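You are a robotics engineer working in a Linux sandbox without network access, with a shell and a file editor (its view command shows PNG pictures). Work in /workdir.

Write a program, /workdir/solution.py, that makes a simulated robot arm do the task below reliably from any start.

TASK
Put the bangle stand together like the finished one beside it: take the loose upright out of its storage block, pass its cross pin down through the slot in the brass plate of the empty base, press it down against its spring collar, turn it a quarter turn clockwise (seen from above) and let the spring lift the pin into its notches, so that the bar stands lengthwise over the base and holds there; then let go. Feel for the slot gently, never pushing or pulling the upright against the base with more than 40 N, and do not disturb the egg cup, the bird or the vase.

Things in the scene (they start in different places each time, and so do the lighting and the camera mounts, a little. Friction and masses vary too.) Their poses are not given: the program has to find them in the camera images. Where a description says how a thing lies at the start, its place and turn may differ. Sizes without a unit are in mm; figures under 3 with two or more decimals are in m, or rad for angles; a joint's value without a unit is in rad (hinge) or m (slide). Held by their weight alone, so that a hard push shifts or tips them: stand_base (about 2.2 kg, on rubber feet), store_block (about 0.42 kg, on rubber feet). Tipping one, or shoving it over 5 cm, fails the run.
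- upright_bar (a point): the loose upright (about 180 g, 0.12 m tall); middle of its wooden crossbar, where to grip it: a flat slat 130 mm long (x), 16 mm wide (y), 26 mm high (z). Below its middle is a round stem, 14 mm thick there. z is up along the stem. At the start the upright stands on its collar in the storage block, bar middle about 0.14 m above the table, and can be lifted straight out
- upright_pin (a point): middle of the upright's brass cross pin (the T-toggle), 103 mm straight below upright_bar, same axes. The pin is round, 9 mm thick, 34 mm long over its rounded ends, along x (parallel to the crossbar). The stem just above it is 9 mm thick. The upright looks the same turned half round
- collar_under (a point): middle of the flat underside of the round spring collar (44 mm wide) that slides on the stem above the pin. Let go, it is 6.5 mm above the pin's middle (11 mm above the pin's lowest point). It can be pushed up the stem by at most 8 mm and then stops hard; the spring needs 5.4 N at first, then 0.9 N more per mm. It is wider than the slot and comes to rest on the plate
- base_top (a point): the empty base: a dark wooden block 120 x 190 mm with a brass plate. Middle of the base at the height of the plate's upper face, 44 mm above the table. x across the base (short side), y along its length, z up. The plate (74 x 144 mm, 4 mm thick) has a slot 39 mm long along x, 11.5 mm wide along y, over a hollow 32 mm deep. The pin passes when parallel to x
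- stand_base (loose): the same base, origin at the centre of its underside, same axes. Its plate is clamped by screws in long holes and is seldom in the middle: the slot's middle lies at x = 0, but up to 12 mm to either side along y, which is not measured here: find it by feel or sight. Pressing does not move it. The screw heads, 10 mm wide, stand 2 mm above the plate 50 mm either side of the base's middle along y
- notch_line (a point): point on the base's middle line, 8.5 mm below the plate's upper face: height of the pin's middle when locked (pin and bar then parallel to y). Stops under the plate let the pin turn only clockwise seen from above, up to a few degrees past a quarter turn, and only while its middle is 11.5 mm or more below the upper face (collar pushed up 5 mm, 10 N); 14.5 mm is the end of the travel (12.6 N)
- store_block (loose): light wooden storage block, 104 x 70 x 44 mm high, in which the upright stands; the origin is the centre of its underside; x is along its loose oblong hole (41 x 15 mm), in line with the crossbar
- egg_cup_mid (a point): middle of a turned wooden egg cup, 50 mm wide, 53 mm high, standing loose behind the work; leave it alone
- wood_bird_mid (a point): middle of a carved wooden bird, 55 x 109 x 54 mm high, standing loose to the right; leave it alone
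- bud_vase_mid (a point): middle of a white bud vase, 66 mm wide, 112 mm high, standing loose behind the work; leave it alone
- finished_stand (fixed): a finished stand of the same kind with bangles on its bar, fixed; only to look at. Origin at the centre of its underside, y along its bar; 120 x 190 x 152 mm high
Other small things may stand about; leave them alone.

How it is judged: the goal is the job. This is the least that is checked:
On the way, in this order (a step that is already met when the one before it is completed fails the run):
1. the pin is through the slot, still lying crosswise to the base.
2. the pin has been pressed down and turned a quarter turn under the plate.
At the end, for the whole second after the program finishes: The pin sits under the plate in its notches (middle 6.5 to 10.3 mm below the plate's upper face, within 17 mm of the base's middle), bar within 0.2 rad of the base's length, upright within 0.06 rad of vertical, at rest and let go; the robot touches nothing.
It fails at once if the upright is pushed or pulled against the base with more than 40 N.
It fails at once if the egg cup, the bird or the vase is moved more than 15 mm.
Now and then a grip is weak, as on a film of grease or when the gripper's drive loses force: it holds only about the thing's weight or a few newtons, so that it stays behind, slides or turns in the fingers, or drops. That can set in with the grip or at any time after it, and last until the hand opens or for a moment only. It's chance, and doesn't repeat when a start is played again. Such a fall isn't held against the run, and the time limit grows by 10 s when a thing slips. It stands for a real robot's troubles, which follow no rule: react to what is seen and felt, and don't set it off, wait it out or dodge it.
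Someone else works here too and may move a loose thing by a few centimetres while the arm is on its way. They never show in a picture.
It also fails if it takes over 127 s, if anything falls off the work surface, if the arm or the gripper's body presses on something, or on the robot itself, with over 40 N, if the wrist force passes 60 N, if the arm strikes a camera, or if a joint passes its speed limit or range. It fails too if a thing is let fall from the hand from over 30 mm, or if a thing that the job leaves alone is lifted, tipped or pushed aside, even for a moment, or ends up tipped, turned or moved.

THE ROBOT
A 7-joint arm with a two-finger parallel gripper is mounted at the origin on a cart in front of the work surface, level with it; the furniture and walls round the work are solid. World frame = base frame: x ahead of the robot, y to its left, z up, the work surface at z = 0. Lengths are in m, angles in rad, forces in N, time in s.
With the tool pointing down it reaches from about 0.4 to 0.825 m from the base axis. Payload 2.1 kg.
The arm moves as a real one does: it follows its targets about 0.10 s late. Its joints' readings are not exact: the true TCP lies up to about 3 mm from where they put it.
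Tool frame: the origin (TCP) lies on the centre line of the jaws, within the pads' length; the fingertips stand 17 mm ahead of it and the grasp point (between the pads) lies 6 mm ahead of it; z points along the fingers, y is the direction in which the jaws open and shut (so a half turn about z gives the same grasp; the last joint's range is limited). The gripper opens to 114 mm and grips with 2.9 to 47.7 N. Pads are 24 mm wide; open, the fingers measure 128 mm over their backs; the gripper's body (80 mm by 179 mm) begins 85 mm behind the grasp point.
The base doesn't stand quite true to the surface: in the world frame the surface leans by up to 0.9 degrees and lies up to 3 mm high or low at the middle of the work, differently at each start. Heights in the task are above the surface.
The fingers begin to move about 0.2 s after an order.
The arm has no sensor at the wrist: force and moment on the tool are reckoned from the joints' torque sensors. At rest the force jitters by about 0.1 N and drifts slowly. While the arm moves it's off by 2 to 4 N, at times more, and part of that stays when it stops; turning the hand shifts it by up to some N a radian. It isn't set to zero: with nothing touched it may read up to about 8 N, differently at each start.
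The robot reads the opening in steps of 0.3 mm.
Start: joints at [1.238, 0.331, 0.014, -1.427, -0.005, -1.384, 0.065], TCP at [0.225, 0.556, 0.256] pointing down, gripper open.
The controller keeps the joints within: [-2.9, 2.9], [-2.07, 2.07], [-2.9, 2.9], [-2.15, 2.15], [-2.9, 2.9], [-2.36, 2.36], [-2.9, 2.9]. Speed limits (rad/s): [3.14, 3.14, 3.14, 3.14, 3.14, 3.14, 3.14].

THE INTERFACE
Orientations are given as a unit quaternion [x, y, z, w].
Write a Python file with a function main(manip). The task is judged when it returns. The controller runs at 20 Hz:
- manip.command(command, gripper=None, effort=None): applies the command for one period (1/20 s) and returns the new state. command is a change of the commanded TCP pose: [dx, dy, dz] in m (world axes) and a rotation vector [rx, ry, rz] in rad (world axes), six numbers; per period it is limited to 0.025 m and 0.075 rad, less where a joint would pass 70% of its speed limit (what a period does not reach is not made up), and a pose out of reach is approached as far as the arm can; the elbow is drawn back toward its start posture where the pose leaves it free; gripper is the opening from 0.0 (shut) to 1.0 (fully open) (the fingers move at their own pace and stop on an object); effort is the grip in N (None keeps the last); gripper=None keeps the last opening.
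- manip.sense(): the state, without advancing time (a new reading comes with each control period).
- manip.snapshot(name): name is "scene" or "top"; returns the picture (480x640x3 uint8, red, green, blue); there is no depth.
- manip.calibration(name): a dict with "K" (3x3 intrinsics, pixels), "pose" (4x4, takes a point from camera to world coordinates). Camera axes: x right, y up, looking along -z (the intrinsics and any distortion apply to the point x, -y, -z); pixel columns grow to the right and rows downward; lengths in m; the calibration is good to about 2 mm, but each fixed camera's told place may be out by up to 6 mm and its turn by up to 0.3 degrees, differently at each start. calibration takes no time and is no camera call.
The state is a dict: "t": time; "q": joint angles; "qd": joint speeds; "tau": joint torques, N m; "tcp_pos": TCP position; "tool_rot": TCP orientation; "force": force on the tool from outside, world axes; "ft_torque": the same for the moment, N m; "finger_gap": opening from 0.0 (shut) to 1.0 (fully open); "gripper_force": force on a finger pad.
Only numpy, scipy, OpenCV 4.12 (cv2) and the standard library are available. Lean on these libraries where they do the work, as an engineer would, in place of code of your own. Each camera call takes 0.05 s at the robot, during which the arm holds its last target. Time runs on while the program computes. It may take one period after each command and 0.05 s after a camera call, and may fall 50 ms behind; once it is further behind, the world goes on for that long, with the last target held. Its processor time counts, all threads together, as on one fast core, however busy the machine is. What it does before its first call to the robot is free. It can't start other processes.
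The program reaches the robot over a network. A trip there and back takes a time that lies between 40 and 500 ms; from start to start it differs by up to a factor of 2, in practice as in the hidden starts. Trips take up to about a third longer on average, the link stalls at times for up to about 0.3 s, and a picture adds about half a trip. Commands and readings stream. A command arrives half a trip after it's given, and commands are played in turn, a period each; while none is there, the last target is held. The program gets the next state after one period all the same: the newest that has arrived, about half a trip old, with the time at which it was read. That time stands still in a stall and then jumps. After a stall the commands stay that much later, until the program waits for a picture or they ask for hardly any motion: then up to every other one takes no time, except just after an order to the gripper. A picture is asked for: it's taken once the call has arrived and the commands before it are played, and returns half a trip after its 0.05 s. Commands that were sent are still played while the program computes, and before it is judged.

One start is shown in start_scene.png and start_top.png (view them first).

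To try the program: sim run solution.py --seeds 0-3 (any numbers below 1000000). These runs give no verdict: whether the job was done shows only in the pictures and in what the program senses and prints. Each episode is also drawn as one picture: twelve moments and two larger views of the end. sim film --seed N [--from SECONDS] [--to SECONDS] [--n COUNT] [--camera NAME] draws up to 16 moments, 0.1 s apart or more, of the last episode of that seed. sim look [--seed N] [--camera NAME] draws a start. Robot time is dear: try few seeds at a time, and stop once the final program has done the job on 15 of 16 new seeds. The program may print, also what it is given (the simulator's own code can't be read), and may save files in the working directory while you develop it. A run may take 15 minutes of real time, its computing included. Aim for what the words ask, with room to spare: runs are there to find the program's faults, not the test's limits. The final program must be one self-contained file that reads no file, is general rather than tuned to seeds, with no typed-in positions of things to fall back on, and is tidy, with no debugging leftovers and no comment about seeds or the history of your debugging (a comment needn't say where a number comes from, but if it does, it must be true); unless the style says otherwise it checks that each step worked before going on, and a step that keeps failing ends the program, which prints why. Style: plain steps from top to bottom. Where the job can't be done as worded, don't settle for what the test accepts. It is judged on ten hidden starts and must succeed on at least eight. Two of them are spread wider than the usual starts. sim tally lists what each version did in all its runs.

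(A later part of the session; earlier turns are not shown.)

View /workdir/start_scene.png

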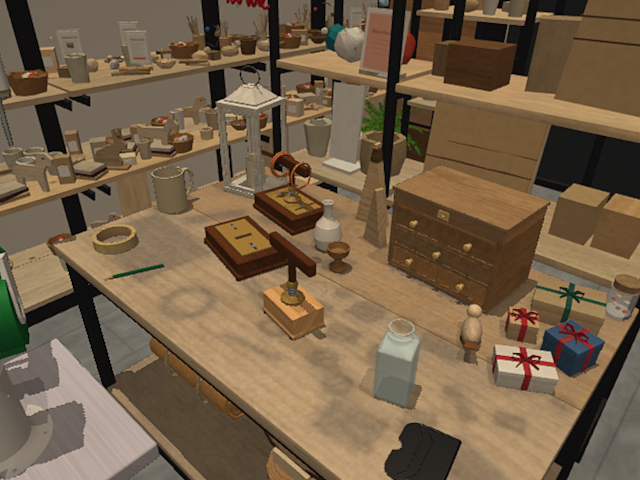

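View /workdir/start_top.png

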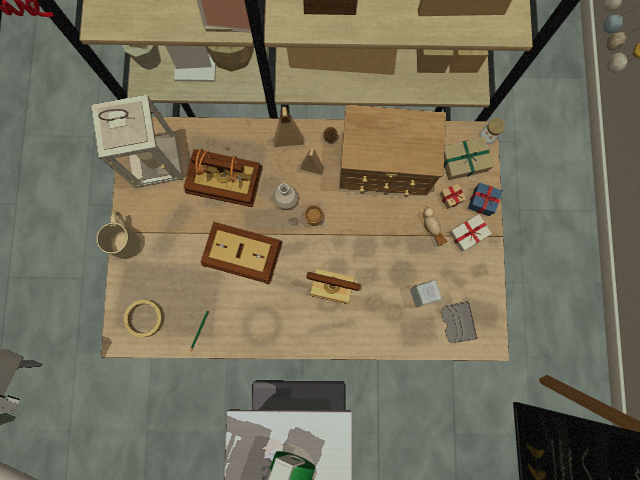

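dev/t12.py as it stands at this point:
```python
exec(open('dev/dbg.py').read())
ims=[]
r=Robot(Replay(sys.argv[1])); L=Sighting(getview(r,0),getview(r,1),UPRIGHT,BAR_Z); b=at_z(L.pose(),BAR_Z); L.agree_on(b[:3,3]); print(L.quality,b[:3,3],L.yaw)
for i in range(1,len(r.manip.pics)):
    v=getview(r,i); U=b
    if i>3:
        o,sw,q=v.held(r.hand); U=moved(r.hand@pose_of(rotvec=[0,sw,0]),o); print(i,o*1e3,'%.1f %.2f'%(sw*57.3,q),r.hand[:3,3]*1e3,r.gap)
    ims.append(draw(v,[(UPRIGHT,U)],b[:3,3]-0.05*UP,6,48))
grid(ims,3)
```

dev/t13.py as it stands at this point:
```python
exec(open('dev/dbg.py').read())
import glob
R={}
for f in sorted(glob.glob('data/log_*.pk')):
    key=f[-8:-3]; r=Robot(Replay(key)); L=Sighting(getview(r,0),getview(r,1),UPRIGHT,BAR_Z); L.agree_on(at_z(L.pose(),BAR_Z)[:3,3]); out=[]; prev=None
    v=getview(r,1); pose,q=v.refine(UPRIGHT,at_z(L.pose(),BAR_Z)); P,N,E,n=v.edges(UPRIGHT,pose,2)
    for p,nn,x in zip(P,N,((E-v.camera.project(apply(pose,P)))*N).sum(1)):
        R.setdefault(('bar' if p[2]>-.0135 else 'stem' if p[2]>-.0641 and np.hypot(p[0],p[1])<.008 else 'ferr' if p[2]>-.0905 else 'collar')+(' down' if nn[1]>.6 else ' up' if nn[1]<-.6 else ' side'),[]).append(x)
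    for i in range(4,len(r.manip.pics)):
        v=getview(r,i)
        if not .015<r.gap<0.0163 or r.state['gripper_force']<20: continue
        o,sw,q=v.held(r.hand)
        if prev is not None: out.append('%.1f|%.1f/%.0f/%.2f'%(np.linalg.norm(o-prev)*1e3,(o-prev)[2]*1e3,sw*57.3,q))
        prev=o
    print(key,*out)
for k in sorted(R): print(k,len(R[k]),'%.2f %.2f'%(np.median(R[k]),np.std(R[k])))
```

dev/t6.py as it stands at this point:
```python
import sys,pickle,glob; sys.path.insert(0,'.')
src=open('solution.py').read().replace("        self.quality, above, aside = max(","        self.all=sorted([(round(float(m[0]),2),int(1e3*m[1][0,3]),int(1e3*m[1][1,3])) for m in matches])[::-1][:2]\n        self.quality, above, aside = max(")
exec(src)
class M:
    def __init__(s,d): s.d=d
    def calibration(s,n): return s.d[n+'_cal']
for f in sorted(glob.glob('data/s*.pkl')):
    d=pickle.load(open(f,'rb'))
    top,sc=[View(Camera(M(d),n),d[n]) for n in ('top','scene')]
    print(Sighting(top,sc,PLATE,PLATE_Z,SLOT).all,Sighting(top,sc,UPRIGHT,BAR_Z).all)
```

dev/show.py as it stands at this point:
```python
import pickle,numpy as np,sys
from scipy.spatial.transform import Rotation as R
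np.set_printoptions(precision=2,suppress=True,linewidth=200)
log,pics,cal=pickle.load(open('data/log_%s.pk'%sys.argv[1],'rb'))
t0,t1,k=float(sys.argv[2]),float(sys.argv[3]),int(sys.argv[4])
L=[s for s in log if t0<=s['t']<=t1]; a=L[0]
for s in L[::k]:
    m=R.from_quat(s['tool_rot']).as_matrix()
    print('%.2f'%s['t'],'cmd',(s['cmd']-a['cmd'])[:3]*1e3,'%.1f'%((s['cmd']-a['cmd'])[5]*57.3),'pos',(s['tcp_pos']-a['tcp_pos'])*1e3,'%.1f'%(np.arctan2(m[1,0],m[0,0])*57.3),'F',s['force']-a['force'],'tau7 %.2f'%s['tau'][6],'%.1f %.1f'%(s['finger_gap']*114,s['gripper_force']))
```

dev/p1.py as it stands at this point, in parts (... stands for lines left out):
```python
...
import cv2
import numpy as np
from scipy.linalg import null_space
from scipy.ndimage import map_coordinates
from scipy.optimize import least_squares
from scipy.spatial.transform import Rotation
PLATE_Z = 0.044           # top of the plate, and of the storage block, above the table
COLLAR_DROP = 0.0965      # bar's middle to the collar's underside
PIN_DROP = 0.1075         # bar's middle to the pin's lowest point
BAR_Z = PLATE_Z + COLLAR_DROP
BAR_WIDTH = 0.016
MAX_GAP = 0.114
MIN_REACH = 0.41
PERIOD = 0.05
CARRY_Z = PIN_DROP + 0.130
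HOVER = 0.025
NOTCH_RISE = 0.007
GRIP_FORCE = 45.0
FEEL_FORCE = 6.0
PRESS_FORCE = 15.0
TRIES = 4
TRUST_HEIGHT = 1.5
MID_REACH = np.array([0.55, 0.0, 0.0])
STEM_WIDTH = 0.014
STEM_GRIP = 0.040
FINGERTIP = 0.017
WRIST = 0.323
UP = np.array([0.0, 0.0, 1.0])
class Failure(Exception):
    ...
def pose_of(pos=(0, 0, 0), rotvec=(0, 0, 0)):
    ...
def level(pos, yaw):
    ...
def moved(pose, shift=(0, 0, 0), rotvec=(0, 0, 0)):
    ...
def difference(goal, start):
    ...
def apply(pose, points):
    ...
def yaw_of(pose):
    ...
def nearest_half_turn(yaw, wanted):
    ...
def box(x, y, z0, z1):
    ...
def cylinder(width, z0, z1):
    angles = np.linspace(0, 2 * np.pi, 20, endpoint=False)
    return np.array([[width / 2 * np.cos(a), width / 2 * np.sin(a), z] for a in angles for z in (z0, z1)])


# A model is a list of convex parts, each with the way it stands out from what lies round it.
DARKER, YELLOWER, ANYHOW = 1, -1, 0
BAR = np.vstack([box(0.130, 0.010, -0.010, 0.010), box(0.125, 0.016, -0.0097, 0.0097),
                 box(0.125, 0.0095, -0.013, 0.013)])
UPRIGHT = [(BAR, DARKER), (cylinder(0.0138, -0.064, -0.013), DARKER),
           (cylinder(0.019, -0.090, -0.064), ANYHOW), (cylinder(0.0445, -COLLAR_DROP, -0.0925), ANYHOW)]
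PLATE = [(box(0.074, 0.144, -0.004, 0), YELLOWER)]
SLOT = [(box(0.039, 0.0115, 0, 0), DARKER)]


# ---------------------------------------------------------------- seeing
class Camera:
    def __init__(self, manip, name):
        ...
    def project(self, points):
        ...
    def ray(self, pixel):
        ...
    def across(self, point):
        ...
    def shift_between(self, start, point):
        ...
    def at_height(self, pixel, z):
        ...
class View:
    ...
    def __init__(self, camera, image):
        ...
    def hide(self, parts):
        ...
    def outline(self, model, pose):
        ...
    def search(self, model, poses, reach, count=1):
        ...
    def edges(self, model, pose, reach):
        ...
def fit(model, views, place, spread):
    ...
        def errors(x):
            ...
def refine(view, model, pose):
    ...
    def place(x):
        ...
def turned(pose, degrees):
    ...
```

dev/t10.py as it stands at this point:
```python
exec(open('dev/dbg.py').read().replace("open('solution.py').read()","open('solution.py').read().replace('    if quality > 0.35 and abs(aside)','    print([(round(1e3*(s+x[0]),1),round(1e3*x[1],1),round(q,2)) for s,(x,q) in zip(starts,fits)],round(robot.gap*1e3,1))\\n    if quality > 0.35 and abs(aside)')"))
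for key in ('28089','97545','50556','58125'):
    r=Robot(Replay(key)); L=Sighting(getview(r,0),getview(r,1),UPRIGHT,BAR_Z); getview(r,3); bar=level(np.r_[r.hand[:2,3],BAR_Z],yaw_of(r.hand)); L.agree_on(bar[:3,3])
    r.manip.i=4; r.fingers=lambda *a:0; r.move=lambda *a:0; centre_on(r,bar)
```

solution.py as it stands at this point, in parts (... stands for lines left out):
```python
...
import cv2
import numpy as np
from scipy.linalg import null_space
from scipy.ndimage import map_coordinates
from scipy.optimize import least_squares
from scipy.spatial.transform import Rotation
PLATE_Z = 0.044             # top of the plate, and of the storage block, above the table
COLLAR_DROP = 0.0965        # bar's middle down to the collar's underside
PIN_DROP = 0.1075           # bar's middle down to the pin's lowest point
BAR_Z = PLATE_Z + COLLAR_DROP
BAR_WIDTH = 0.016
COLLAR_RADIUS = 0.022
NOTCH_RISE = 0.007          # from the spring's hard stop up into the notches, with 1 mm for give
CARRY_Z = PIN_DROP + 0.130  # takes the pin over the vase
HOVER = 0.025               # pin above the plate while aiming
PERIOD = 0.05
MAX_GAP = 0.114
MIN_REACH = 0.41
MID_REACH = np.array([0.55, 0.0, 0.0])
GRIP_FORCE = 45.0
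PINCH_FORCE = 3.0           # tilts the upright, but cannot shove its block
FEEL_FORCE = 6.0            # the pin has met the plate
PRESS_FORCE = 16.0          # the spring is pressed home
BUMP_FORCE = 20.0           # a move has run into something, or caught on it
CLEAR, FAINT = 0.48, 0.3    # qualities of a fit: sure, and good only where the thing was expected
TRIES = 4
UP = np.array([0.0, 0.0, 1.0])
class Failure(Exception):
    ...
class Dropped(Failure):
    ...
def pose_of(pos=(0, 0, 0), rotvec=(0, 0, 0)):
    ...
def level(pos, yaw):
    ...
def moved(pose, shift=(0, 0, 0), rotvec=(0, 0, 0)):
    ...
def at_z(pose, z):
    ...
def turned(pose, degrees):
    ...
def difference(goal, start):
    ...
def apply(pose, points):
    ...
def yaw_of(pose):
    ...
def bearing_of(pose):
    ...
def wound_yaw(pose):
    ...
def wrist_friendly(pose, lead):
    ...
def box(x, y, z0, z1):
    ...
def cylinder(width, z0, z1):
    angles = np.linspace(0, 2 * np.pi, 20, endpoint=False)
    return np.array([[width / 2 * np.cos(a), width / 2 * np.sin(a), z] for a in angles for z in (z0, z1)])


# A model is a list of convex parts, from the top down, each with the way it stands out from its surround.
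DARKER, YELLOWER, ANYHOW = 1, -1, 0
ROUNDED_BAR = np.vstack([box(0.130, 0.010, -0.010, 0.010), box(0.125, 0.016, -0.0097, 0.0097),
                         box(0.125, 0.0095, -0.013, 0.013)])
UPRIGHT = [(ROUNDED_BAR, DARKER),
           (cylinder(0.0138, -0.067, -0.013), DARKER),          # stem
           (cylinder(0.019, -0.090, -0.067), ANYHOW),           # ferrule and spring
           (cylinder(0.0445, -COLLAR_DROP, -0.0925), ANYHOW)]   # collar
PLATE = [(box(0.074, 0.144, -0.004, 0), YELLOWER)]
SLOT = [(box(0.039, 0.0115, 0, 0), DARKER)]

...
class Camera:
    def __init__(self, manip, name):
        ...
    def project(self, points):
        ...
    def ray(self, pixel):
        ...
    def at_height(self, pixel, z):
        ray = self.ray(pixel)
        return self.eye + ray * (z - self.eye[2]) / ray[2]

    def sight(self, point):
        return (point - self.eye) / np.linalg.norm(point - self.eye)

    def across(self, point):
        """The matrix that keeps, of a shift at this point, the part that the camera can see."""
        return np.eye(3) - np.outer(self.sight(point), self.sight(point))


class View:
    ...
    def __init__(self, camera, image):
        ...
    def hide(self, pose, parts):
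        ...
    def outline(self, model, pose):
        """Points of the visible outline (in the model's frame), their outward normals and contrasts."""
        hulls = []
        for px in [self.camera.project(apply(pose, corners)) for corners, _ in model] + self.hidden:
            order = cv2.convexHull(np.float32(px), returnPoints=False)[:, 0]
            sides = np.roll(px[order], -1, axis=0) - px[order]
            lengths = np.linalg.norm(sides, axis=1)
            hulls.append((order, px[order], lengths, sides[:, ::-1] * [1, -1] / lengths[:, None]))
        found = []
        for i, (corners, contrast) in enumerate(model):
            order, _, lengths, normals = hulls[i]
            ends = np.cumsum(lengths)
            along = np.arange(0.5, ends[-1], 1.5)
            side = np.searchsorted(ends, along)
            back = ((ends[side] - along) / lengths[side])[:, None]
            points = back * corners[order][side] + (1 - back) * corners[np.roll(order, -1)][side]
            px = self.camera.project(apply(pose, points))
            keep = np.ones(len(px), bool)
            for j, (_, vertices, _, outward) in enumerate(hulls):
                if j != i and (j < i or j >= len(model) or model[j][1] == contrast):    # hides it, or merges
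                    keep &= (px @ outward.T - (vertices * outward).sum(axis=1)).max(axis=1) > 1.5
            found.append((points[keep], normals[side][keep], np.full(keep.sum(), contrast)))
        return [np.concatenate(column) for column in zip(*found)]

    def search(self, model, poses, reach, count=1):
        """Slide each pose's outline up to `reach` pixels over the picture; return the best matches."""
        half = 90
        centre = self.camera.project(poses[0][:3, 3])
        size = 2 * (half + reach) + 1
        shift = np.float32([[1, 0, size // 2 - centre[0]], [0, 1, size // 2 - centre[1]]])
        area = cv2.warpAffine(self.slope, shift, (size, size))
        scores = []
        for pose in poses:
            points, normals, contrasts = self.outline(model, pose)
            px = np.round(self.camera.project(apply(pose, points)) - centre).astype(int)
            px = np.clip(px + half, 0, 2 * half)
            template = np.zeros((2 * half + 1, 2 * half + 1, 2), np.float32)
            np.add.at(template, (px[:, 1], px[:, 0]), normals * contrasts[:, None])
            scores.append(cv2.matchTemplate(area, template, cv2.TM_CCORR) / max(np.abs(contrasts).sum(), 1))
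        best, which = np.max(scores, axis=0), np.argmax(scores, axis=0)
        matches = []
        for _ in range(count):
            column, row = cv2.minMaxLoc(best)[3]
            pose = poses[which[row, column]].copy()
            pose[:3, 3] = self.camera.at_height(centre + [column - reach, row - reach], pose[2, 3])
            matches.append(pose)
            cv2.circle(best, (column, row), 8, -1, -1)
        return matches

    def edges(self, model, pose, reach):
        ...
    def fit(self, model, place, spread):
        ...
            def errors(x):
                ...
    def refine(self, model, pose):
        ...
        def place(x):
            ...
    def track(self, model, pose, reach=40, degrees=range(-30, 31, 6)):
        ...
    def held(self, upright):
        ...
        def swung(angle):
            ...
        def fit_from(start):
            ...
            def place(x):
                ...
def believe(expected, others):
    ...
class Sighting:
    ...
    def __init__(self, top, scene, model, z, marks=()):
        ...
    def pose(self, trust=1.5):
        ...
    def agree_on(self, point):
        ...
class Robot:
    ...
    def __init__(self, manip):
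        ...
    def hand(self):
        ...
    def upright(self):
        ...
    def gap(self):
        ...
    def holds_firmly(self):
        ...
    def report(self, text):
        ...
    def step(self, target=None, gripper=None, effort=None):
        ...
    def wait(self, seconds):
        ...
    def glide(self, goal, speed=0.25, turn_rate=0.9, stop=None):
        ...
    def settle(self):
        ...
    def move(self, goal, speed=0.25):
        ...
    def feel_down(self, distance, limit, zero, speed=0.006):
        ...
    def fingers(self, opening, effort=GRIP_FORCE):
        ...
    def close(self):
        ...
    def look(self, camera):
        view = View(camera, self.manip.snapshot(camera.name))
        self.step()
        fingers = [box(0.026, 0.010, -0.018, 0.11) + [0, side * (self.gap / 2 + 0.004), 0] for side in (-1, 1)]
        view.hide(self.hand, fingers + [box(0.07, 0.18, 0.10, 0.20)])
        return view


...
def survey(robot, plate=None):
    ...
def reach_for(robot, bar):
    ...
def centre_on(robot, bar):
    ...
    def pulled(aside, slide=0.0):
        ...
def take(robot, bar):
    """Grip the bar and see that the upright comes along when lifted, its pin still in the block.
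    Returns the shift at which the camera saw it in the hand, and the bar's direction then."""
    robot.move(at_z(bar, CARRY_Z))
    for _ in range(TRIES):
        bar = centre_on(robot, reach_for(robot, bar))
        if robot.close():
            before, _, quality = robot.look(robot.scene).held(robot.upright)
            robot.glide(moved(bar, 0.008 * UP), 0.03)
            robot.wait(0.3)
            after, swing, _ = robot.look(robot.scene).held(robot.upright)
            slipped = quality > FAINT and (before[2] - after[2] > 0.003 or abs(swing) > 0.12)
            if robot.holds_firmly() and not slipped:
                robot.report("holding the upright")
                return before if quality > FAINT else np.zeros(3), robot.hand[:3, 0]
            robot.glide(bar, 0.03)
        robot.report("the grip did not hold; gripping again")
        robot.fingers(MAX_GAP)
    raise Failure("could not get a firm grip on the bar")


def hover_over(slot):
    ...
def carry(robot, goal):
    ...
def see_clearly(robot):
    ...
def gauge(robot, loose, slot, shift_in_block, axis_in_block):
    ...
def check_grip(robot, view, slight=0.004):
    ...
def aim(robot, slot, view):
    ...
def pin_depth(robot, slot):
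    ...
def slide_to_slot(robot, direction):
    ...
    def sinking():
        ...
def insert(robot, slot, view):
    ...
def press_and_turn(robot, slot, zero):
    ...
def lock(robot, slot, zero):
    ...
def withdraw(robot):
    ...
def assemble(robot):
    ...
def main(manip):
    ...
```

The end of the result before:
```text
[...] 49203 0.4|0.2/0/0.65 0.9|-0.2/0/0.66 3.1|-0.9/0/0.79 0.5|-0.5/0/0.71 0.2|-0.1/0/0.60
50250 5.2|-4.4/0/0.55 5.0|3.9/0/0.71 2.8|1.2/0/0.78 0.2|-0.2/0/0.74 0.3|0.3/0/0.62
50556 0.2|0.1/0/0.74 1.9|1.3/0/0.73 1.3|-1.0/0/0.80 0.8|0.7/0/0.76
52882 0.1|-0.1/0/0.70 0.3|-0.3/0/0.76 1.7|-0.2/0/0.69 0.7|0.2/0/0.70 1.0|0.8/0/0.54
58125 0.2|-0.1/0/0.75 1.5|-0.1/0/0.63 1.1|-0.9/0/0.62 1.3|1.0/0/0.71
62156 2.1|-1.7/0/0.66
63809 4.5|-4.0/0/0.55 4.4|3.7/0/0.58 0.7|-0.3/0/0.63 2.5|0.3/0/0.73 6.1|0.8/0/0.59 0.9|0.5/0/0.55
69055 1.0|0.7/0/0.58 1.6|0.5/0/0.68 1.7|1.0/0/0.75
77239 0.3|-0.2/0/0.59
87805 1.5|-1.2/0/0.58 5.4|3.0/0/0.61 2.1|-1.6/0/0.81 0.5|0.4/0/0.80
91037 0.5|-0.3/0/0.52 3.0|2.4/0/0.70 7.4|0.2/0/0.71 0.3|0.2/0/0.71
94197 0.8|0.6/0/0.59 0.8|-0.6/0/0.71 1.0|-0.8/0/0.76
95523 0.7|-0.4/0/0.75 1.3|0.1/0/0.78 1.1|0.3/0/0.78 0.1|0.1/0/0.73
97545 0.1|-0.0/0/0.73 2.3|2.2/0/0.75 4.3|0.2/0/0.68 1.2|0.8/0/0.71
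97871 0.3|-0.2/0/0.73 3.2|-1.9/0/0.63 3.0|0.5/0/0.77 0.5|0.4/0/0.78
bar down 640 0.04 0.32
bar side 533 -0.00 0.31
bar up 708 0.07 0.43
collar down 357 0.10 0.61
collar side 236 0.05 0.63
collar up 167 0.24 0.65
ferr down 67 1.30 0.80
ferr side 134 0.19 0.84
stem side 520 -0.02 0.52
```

```bash
cd /workdir; python3 - <<'E'
s=open('solution.py').read()
s=s.replace("(cylinder(0.0138, -0.067, -0.013), DARKER)","(cylinder(0.0138, -0.064, -0.013), DARKER)").replace("cylinder(0.019, -0.090, -0.067)","cylinder(0.019, -0.090, -0.064)")
s=s.replace('''                if j != i and (j < i or j >= len(model) or model[j][1] == contrast):    # hides it, or merges
''','''                # The topmost part stays in sight against all but its like; the others lose what overlaps.
                if j != i and (i > 0 or j >= len(model) or model[j][1] == contrast):
''')
s=s.replace("            robot.glide(moved(bar, 0.008 * UP), 0.03)\n            robot.wait(0.3)\n","            robot.glide(moved(bar, 0.008 * UP), 0.03)\n            robot.settle()\n")
open('solution.py','w').write(s)
E
python3 dev/t12.py 28770; python3 dev/t13.py; python3 dev/t6.py | cut -c1-100 | head -8; python3 dev/show.py 63809 16 17.6 2;  python3 dev/show.py 50250 14.8 16.8 2
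```

```text
0.9091530054644809 [ 0.4 -0.2  0.1] 0.6924188501027528
4 [-0.8  1.1  0.2] 0.0 0.62 [ 384.7 -231.1  140.5] 0.016080887792848338
5 [-0.9  1.1  0.2] 0.0 0.65 [ 384.6 -231.   140.5] 0.01579372908226176
6 [0.3 3.  3. ] 0.0 0.66 [ 384.4 -230.7  148.4] 0.01579372908226176
07646 0.6|0.4/0/0.78 6.1|5.4/0/0.52 9.1|1.9/0/0.57 4.7|3.7/20/0.58 5.4|-3.0/19/0.49 0.6|-0.1/20/0.69 0.4|0.1/19/0.49 0.4|-0.3/19/0.70
09667 0.2|0.2/0/0.83 2.0|-1.4/0/0.87 4.2|-1.2/0/0.63 0.4|0.2/0/0.64 0.1|0.1/0/0.69
18059 1.0|0.2/0/0.64 1.6|0.2/0/0.71 9.8|-3.9/0/0.81 0.1|-0.0/0/0.85 0.4|0.3/0/0.83
19330 0.4|0.1/0/0.65 0.9|-0.3/0/0.72 6.3|1.3/0/0.71 0.8|0.4/0/0.70
20662 0.1|-0.1/0/0.83 2.9|1.6/0/0.83 0.4|-0.3/0/0.89 0.4|0.2/0/0.88
28089 0.5|-0.2/0/0.67 3.8|0.0/0/0.67 5.8|-3.3/0/0.80 0.8|0.7/0/0.72
28770 3.6|2.8/0/0.66
30007 0.1|-0.1/0/0.76 4.4|4.1/0/0.84 3.2|-0.2/0/0.83 0.1|-0.0/0/0.84 0.0|-0.0/0/0.84 0.0|0.0/0/0.84 0.0|0.0/0/0.84
39301 0.9|0.8/0/0.76
49203 0.3|0.3/0/0.72 1.0|-0.3/0/0.72 3.1|-0.9/0/0.87 0.6|-0.5/0/0.78 0.2|-0.1/0/0.68
50250 5.5|-4.7/0/0.57 5.3|4.3/0/0.77 2.8|1.2/0/0.84 0.2|-0.2/0/0.82 0.3|0.2/0/0.67
50556 0.2|0.0/0/0.82 1.9|1.5/0/0.84 1.4|-1.1/0/0.85 0.8|0.7/0/0.82
52882 0.1|-0.0/0/0.76 0.3|-0.3/0/0.81 1.8|-0.2/0/0.76 0.8|0.3/0/0.79 0.9|0.8/0/0.57
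58125 0.2|-0.2/0/0.82 1.5|-0.0/0/0.70 1.2|-1.1/0/0.68 1.3|1.0/0/0.75
62156 2.1|-1.7/0/0.70
63809 4.6|-4.1/0/0.60 4.4|3.7/0/0.61 0.7|-0.3/0/0.67 2.5|0.3/0/0.79 6.1|0.8/0/0.64 0.9|0.5/0/0.60
69055 1.0|0.8/0/0.64 1.6|0.5/0/0.75 1.7|1.0/0/0.82
77239 0.2|-0.2/0/0.65
87805 1.2|-1.0/0/0.61 10.5|9.4/7/0.83 9.5|-8.3/0/0.87 0.5|0.4/0/0.86
91037 0.6|-0.3/0/0.59 3.0|2.4/0/0.75 7.3|0.2/0/0.76 0.2|0.1/0/0.77
94197 0.7|0.5/0/0.65 0.9|-0.6/0/0.80 0.9|-0.7/0/0.83
95523 0.6|-0.4/0/0.80 1.2|0.2/0/0.84 1.2|0.3/0/0.86 0.1|0.1/0/0.77
97545 0.1|-0.1/0/0.80 2.4|2.3/0/0.82 4.4|0.2/0/0.75 1.2|0.8/0/0.76
97871 0.3|-0.3/0/0.81 3.1|-1.9/0/0.68 3.0|0.5/0/0.82 0.5|0.4/0/0.84
bar down 640 0.04 0.32
bar side 533 0.00 0.31
bar up 709 0.06 0.44
collar down 355 0.11 0.60
collar side 236 0.05 0.63
collar up 167 0.23 0.64
ferr side 133 0.05 0.50
stem side 427 -0.05 0.20
[(1.0, 461, -260), (0.68, 754, 189)] [(0.92, 563, 254), (0.48, 487, -281)]
[(0.9, 515, 218), (0.62, 764, 182)] [(0.89, 628, -102), (0.42, 547, 181)]
[(1.0, 445, -215), (0.64, 434, -184)] [(0.83, 542, 66), (0.55, 473, -177)]
[(0.92, 528, 199), (0.68, 758, 178)] [(0.91, 546, -221), (0.56, 558, 170)]
[(0.95, 537, 60), (0.76, 753, 182)] [(0.87, 445, -169), (0.59, 553, 5)]
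[(0.98, 509, 130), (0.71, 758, 181)] [(0.94, 445, -115), (0.77, 444, -99)]
[(0.93, 487, 151), (0.69, 759, 182)] [(0.89, 559, -102), (0.57, 522, 130)]
[(1.0, 375, -222), (0.7, 379, -204)] [(0.94, 522, 150), (0.53, 422, -199)]
16.02 cmd [0. 0. 0.] 0.0 pos [0. 0. 0.] 100.8 F [0. 0. 0.] tau7 -0.15 16.1 12.2
16.12 cmd [0. 0. 0.] 0.0 pos [ 0.3  -0.12  2.26] 100.8 F [ 0.18  0.36 -0.99] tau7 -0.17 15.8 45.0
16.74 cmd [0. 0. 0.] 0.0 pos [ 0.45 -0.23  4.37] 100.8 F [-0.33 -0.09 -1.88] tau7 -0.12 15.8 45.0
16.85 cmd [ 0.    0.   -0.46] 0.0 pos [ 0.43 -0.23  4.39] 100.8 F [-0.3  -0.14 -2.  ] tau7 -0.18 15.8 45.0
16.94 cmd [ 0.    0.   -1.73] 0.0 pos [ 0.42 -0.23  4.4 ] 100.8 F [-0.22 -0.17 -2.16] tau7 -0.15 15.8 45.0
17.05 cmd [ 0.    0.   -3.52] 0.0 pos [ 0.41 -0.23  4.41] 100.8 F [-0.37 -0.24 -1.85] tau7 -0.18 15.8 45.0
17.15 cmd [ 0.    0.   -5.42] 0.0 pos [ 0.41 -0.23  4.41] 100.8 F [-0.27 -0.13 -2.03] tau7 -0.18 15.8 45.0
17.25 cmd [ 0.    0.   -6.99] 0.0 pos [ 0.47 -0.2   4.4 ] 100.8 F [-0.49 -0.25 -1.98] tau7 -0.15 15.8 45.0
17.35 cmd [ 0.    0.   -7.88] 0.0 pos [ 1.53 -0.11  4.39] 100.8 F [-1.22 -1.49 -1.11] tau7 -0.37 15.8 45.0
17.44 cmd [ 0.  0. -8.] 0.0 pos [ 1.42 -0.11  4.25] 100.8 F [-2.03 -0.77 -1.28] tau7 -0.30 15.8 45.0
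17.55 cmd [ 0.  0. -8.] 0.0 pos [ 1.42 -0.14  1.91] 100.8 F [-2.13  1.59  0.38] tau7 -0.03 15.8 45.0
15.10 cmd [0. 0. 0.] 0.0 pos [0. 0. 0.] 47.0 F [0. 0. 0.] tau7 -0.70 15.8 44.9
15.19 cmd [0.   0.   0.47] 0.0 pos [ 0.  0. -0.] 47.0 F [-0.08  0.13 -0.27] tau7 -0.80 15.8 44.9
15.30 cmd [0.   0.   1.75] 0.0 pos [ 0.    0.01 -0.  ] 47.0 F [ 0.3   0.45 -0.2 ] tau7 -0.68 15.8 44.9
15.40 cmd [0.  0.  3.5] 0.0 pos [ 0.    0.01 -0.  ] 47.0 F [ 0.17  0.34 -0.23] tau7 -0.69 15.8 44.9
15.50 cmd [0.   0.   5.25] 0.0 pos [ 0.02  0.01 -0.01] 47.0 F [ 0.14  0.33 -0.02] tau7 -0.72 15.8 44.9
15.59 cmd [0.   0.   6.53] 0.0 pos [0.   0.01 0.04] 47.0 F [-0.04 -0.03 -1.79] tau7 -0.70 15.8 44.9
15.69 cmd [0. 0. 7.] 0.0 pos [-0.36  0.36  0.41] 47.1 F [-0.06  0.37 -2.59] tau7 -0.66 15.8 44.9
15.79 cmd [0. 0. 7.] 0.0 pos [-1.3   0.77  1.38] 47.1 F [ 1.66  0.05 -3.49] tau7 -0.41 15.8 44.9
15.89 cmd [0. 0. 7.] 0.0 pos [-2.31  0.97  2.65] 47.1 F [ 0.89  0.43 -2.71] tau7 -0.52 15.8 44.9
16.00 cmd [0. 0. 7.] 0.0 pos [-1.52  0.59  4.87] 47.1 F [-1.45 -0.78 -4.43] tau7 -0.59 15.8 44.9
16.65 cmd [0.  0.  7.5] 0.0 pos [-0.08  0.07  6.93] 47.0 F [-0.24 -0.96 -3.96] tau7 -0.51 15.8 44.9
16.76 cmd [ 0.    0.   11.46] 0.0 pos [-0.06  0.06  6.95] 47.0 F [-0.1  -0.94 -4.06] tau7 -0.45 15.8 44.9
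```

```bash
cd /workdir; cat > dev/t14.py <<'E'
exec(open('dev/dbg.py').read())
ims=[]
for key,i in (('87805',6),('50250',5),('28770',6)):
    r=Robot(Replay(key)); L=Sighting(getview(r,0),getview(r,1),UPRIGHT,BAR_Z); L.agree_on(at_z(L.pose(),BAR_Z)[:3,3])
    v=getview(r,i); o,sw,q=v.held(r.hand)
    B=believe; believe=lambda e,o:(print([(np.round(a*1e3,1),round(b*57.3,1),round(c,2)) for a,b,c in [e]+o]),e)[1]; o2,sw2,q2=v.held(r.hand); believe=B
    for o,sw in ((o,sw),(o2,sw2)): ims.append(draw(v,[(UPRIGHT,moved(r.hand@pose_of(rotvec=[0,sw,0]),o))],r.hand[:3,3]-0.04*UP,6,52))
grid(ims[::2]+ims[1::2],3)
E
python3 dev/t14.py
```

View /workdir/dev/z.png

```text
[(array([ 2.6, -0.8,  1.9]), 0.0, 0.68), (array([ 2.6, -0.7,  2. ]), 0.0, 0.67), (array([2.9, 2.3, 8.1]), 7.2, 0.83), (array([ 2.6, -0.7,  2. ]), 0.0, 0.67)]
[(array([-2.6, -1.1, -4.4]), 0.0, 0.57), (array([-2.6, -1.1, -4.4]), 0.0, 0.57), (array([2.9, 5. , 9. ]), 9.8, 0.5), (array([-2.6, -1.1, -4.4]), 0.0, 0.57)]
[(array([0.3, 3. , 3. ]), 0.0, 0.66), (array([-0.8,  2.1,  1. ]), -2.7, 0.7), (array([3.6, 6.7, 9.3]), -23.6, 0.48), (array([0.4, 3. , 3. ]), 0.0, 0.66)]
```

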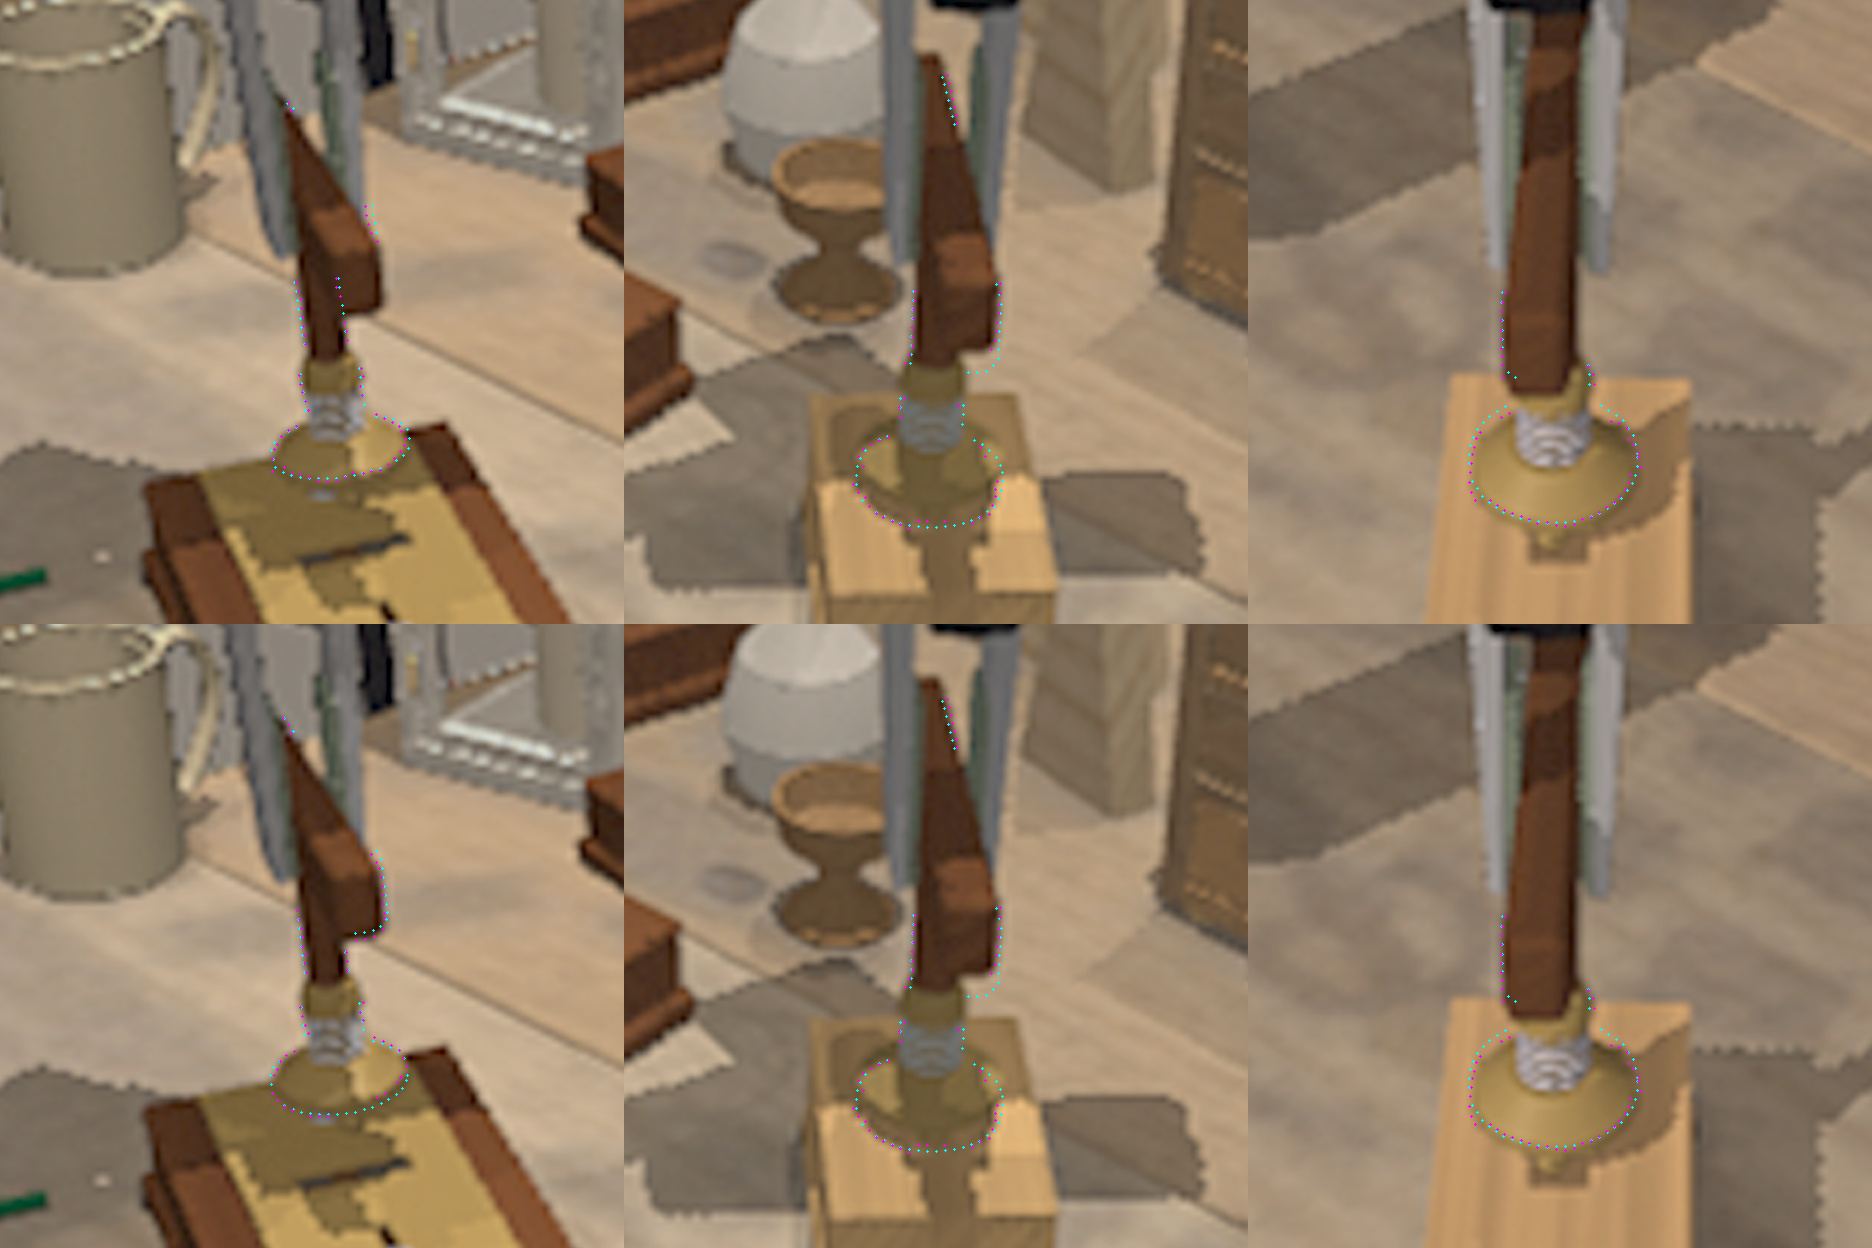

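```bash
cd /workdir; python3 - <<'E'
s=open('solution.py').read()
def cut(a,b,new):
    global s
    i=s.index(a); j=s.index(b,i); s=s[:i]+new+s[j:]
cut("    def hide(","    def search(",'''    def hull(self, corners):
        """A convex part's outline: its corners' order, its sides' lengths and outward normals, and a
        function that tells which pixels lie clear of it."""
        px = self.camera.project(corners)
        order = cv2.convexHull(np.float32(px), returnPoints=False)[:, 0]
        sides = np.roll(px[order], -1, axis=0) - px[order]
        lengths = np.linalg.norm(sides, axis=1)
        normals = sides[:, ::-1] * [1, -1] / lengths[:, None]
        return order, lengths, normals, lambda q: (q @ normals.T - (px[order] * normals).sum(1)).max(1) > 1.5

    def hide(self, pose, parts):
        """Take no notice of what lies behind these convex parts."""
        for corners in (apply(pose, part) for part in parts):
            self.hidden.append((self.hull(corners)[3], self.camera.range(corners).min()))

    def outline(self, model, pose):
        """Points of the visible outline (in the model's frame), their outward normals and contrasts."""
        hulls = [self.hull(apply(pose, corners)) for corners, _ in model]
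        found = []
        for i, (corners, contrast) in enumerate(model):
            order, lengths, normals, _ = hulls[i]
            ends = np.cumsum(lengths)
            along = np.arange(0.5, ends[-1], 1.5)
            side = np.searchsorted(ends, along)
            back = ((ends[side] - along) / lengths[side])[:, None]
            points = back * corners[order][side] + (1 - back) * corners[np.roll(order, -1)][side]
            placed = apply(pose, points)
            px, keep = self.camera.project(placed), np.ones(len(points), bool)
            for j, (*_, clear) in enumerate(hulls):
                # The topmost part stays in sight against all but its like; the others lose what overlaps.
                if j != i and (i > 0 or model[j][1] == contrast):
                    keep &= clear(px)
            for clear, nearest in self.hidden:
                keep &= clear(px) | (self.camera.range(placed) < nearest)
            found.append((points[keep], normals[side][keep], np.full(keep.sum(), contrast)))
        return [np.concatenate(column) for column in zip(*found)]

''')
s=s.replace("    def across(self",'''    def range(self, points):
        """Distances from the camera as seen from above."""
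        return np.linalg.norm((points - self.eye)[:, :2], axis=1)

    def across(self''')
s=s.replace("+ [box(0.07, 0.18, 0.10, 0.20)])","+ [box(0.07, 0.18, 0.10, 0.20)])")
open('solution.py','w').write(s)
E
python3 dev/t14.py; python3 dev/t13.py; python3 dev/t6.py | cut -c1-100 | head -5
```

View /workdir/dev/z.png

```text
[(array([ 2.5, -0.9,  1.5]), 0.0, 0.69), (array([ 2.5, -0.9,  1.5]), 0.0, 0.69), (array([ 4.2,  2.5, 10. ]), -14.6, 0.41), (array([ 2.5, -0.9,  1.5]), 0.0, 0.69)]
[(array([-2.4, -1.3, -4.5]), 0.0, 0.53), (array([-2.4, -1.3, -4.5]), 0.0, 0.53), (array([ 6.3,  5. , 13.4]), -26.0, 0.51), (array([-2.4, -1.3, -4.5]), 0.0, 0.53)]
[(array([0.4, 3. , 3. ]), 0.0, 0.71), (array([-0.8,  2.1,  1.1]), -2.7, 0.76), (array([3.6, 6.6, 9.3]), -23.4, 0.59), (array([0.4, 3. , 3. ]), 0.0, 0.71)]
07646 0.7|0.5/0/0.70 6.0|5.2/0/0.48 9.2|1.9/0/0.55 4.6|3.7/20/0.57 5.4|-3.0/19/0.49 0.6|-0.1/20/0.69 0.4|0.1/19/0.49 0.4|-0.3/19/0.70
09667 0.2|0.2/0/0.84 2.0|-1.5/0/0.87 4.2|-1.1/0/0.64 0.4|0.2/0/0.66 0.1|0.1/0/0.70
18059 1.2|0.7/0/0.58 1.6|0.3/0/0.67 9.9|-3.8/0/0.82 0.0|-0.0/0/0.85 0.4|0.3/0/0.84
19330 0.3|0.1/0/0.72 0.8|-0.0/0/0.74 6.3|1.2/0/0.71 0.8|0.4/0/0.70
20662 0.1|-0.1/0/0.83 3.0|1.8/0/0.85 0.5|-0.4/0/0.89 0.4|0.2/0/0.88
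28089 0.5|-0.2/0/0.71 3.7|-0.7/0/0.67 5.5|-2.6/0/0.82 0.8|0.7/0/0.75
28770 3.5|2.7/0/0.71
30007 0.1|-0.1/0/0.76 4.4|4.0/0/0.86 3.2|-0.2/0/0.84 0.1|-0.0/0/0.84 0.0|-0.0/0/0.84 0.0|0.0/0/0.84 0.0|0.0/0/0.83
39301 0.7|0.6/0/0.76
49203 0.3|0.3/0/0.71 1.0|-0.3/0/0.77 3.1|-0.9/0/0.84 0.4|-0.4/0/0.79 0.1|-0.0/0/0.71
50250 5.6|-4.8/0/0.53 5.4|4.4/0/0.78 2.7|1.1/0/0.85 0.2|-0.2/0/0.82 0.4|0.3/0/0.69
50556 0.2|0.1/0/0.83 1.9|1.3/0/0.84 1.3|-0.9/0/0.85 0.7|0.7/0/0.82
52882 0.1|-0.0/0/0.77 0.3|-0.3/0/0.83 1.7|-0.1/0/0.78 0.8|0.3/0/0.79 0.7|0.6/0/0.60
58125 0.2|-0.1/0/0.83 1.5|-0.0/0/0.71 1.2|-1.0/0/0.69 1.4|1.1/0/0.76
62156 2.0|-1.7/0/0.71
63809 4.5|-4.1/0/0.57 4.4|3.7/0/0.62 0.7|-0.3/0/0.67 2.5|0.2/0/0.80 6.0|0.9/0/0.64 0.8|0.4/0/0.62
69055 1.2|1.0/0/0.68 1.6|0.3/0/0.76 1.7|1.0/0/0.82
77239 0.2|-0.2/0/0.64
87805 1.6|-1.3/0/0.62 5.5|3.2/0/0.69 2.2|-1.7/0/0.87 0.5|0.4/0/0.87
91037 0.5|-0.2/0/0.60 2.8|2.3/0/0.77 7.3|0.1/0/0.76 0.3|0.2/0/0.78
94197 0.5|0.3/0/0.67 0.6|-0.3/0/0.81 1.0|-0.8/0/0.83
95523 0.6|-0.4/0/0.81 1.2|0.1/0/0.85 1.2|0.2/0/0.86 0.3|0.2/0/0.77
97545 0.1|-0.1/0/0.78 2.3|2.2/0/0.83 4.4|0.3/0/0.77 1.1|0.6/0/0.77
97871 0.3|-0.2/0/0.82 3.0|-1.8/0/0.71 3.0|0.4/0/0.83 0.5|0.4/0/0.85
bar down 640 0.04 0.32
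bar side 533 0.00 0.31
bar up 709 0.06 0.44
collar down 355 0.11 0.60
collar side 236 0.05 0.63
collar up 167 0.23 0.64
ferr side 133 0.05 0.50
stem side 427 -0.05 0.20
[(1.0, 461, -260), (0.68, 754, 189)] [(0.92, 563, 254), (0.48, 487, -281)]
[(0.9, 515, 218), (0.62, 764, 182)] [(0.89, 628, -102), (0.42, 547, 181)]
[(1.0, 445, -215), (0.64, 434, -184)] [(0.83, 542, 66), (0.55, 473, -177)]
[(0.92, 528, 199), (0.68, 758, 178)] [(0.91, 546, -221), (0.56, 558, 170)]
[(0.95, 537, 60), (0.76, 753, 182)] [(0.87, 445, -169), (0.59, 553, 5)]
```

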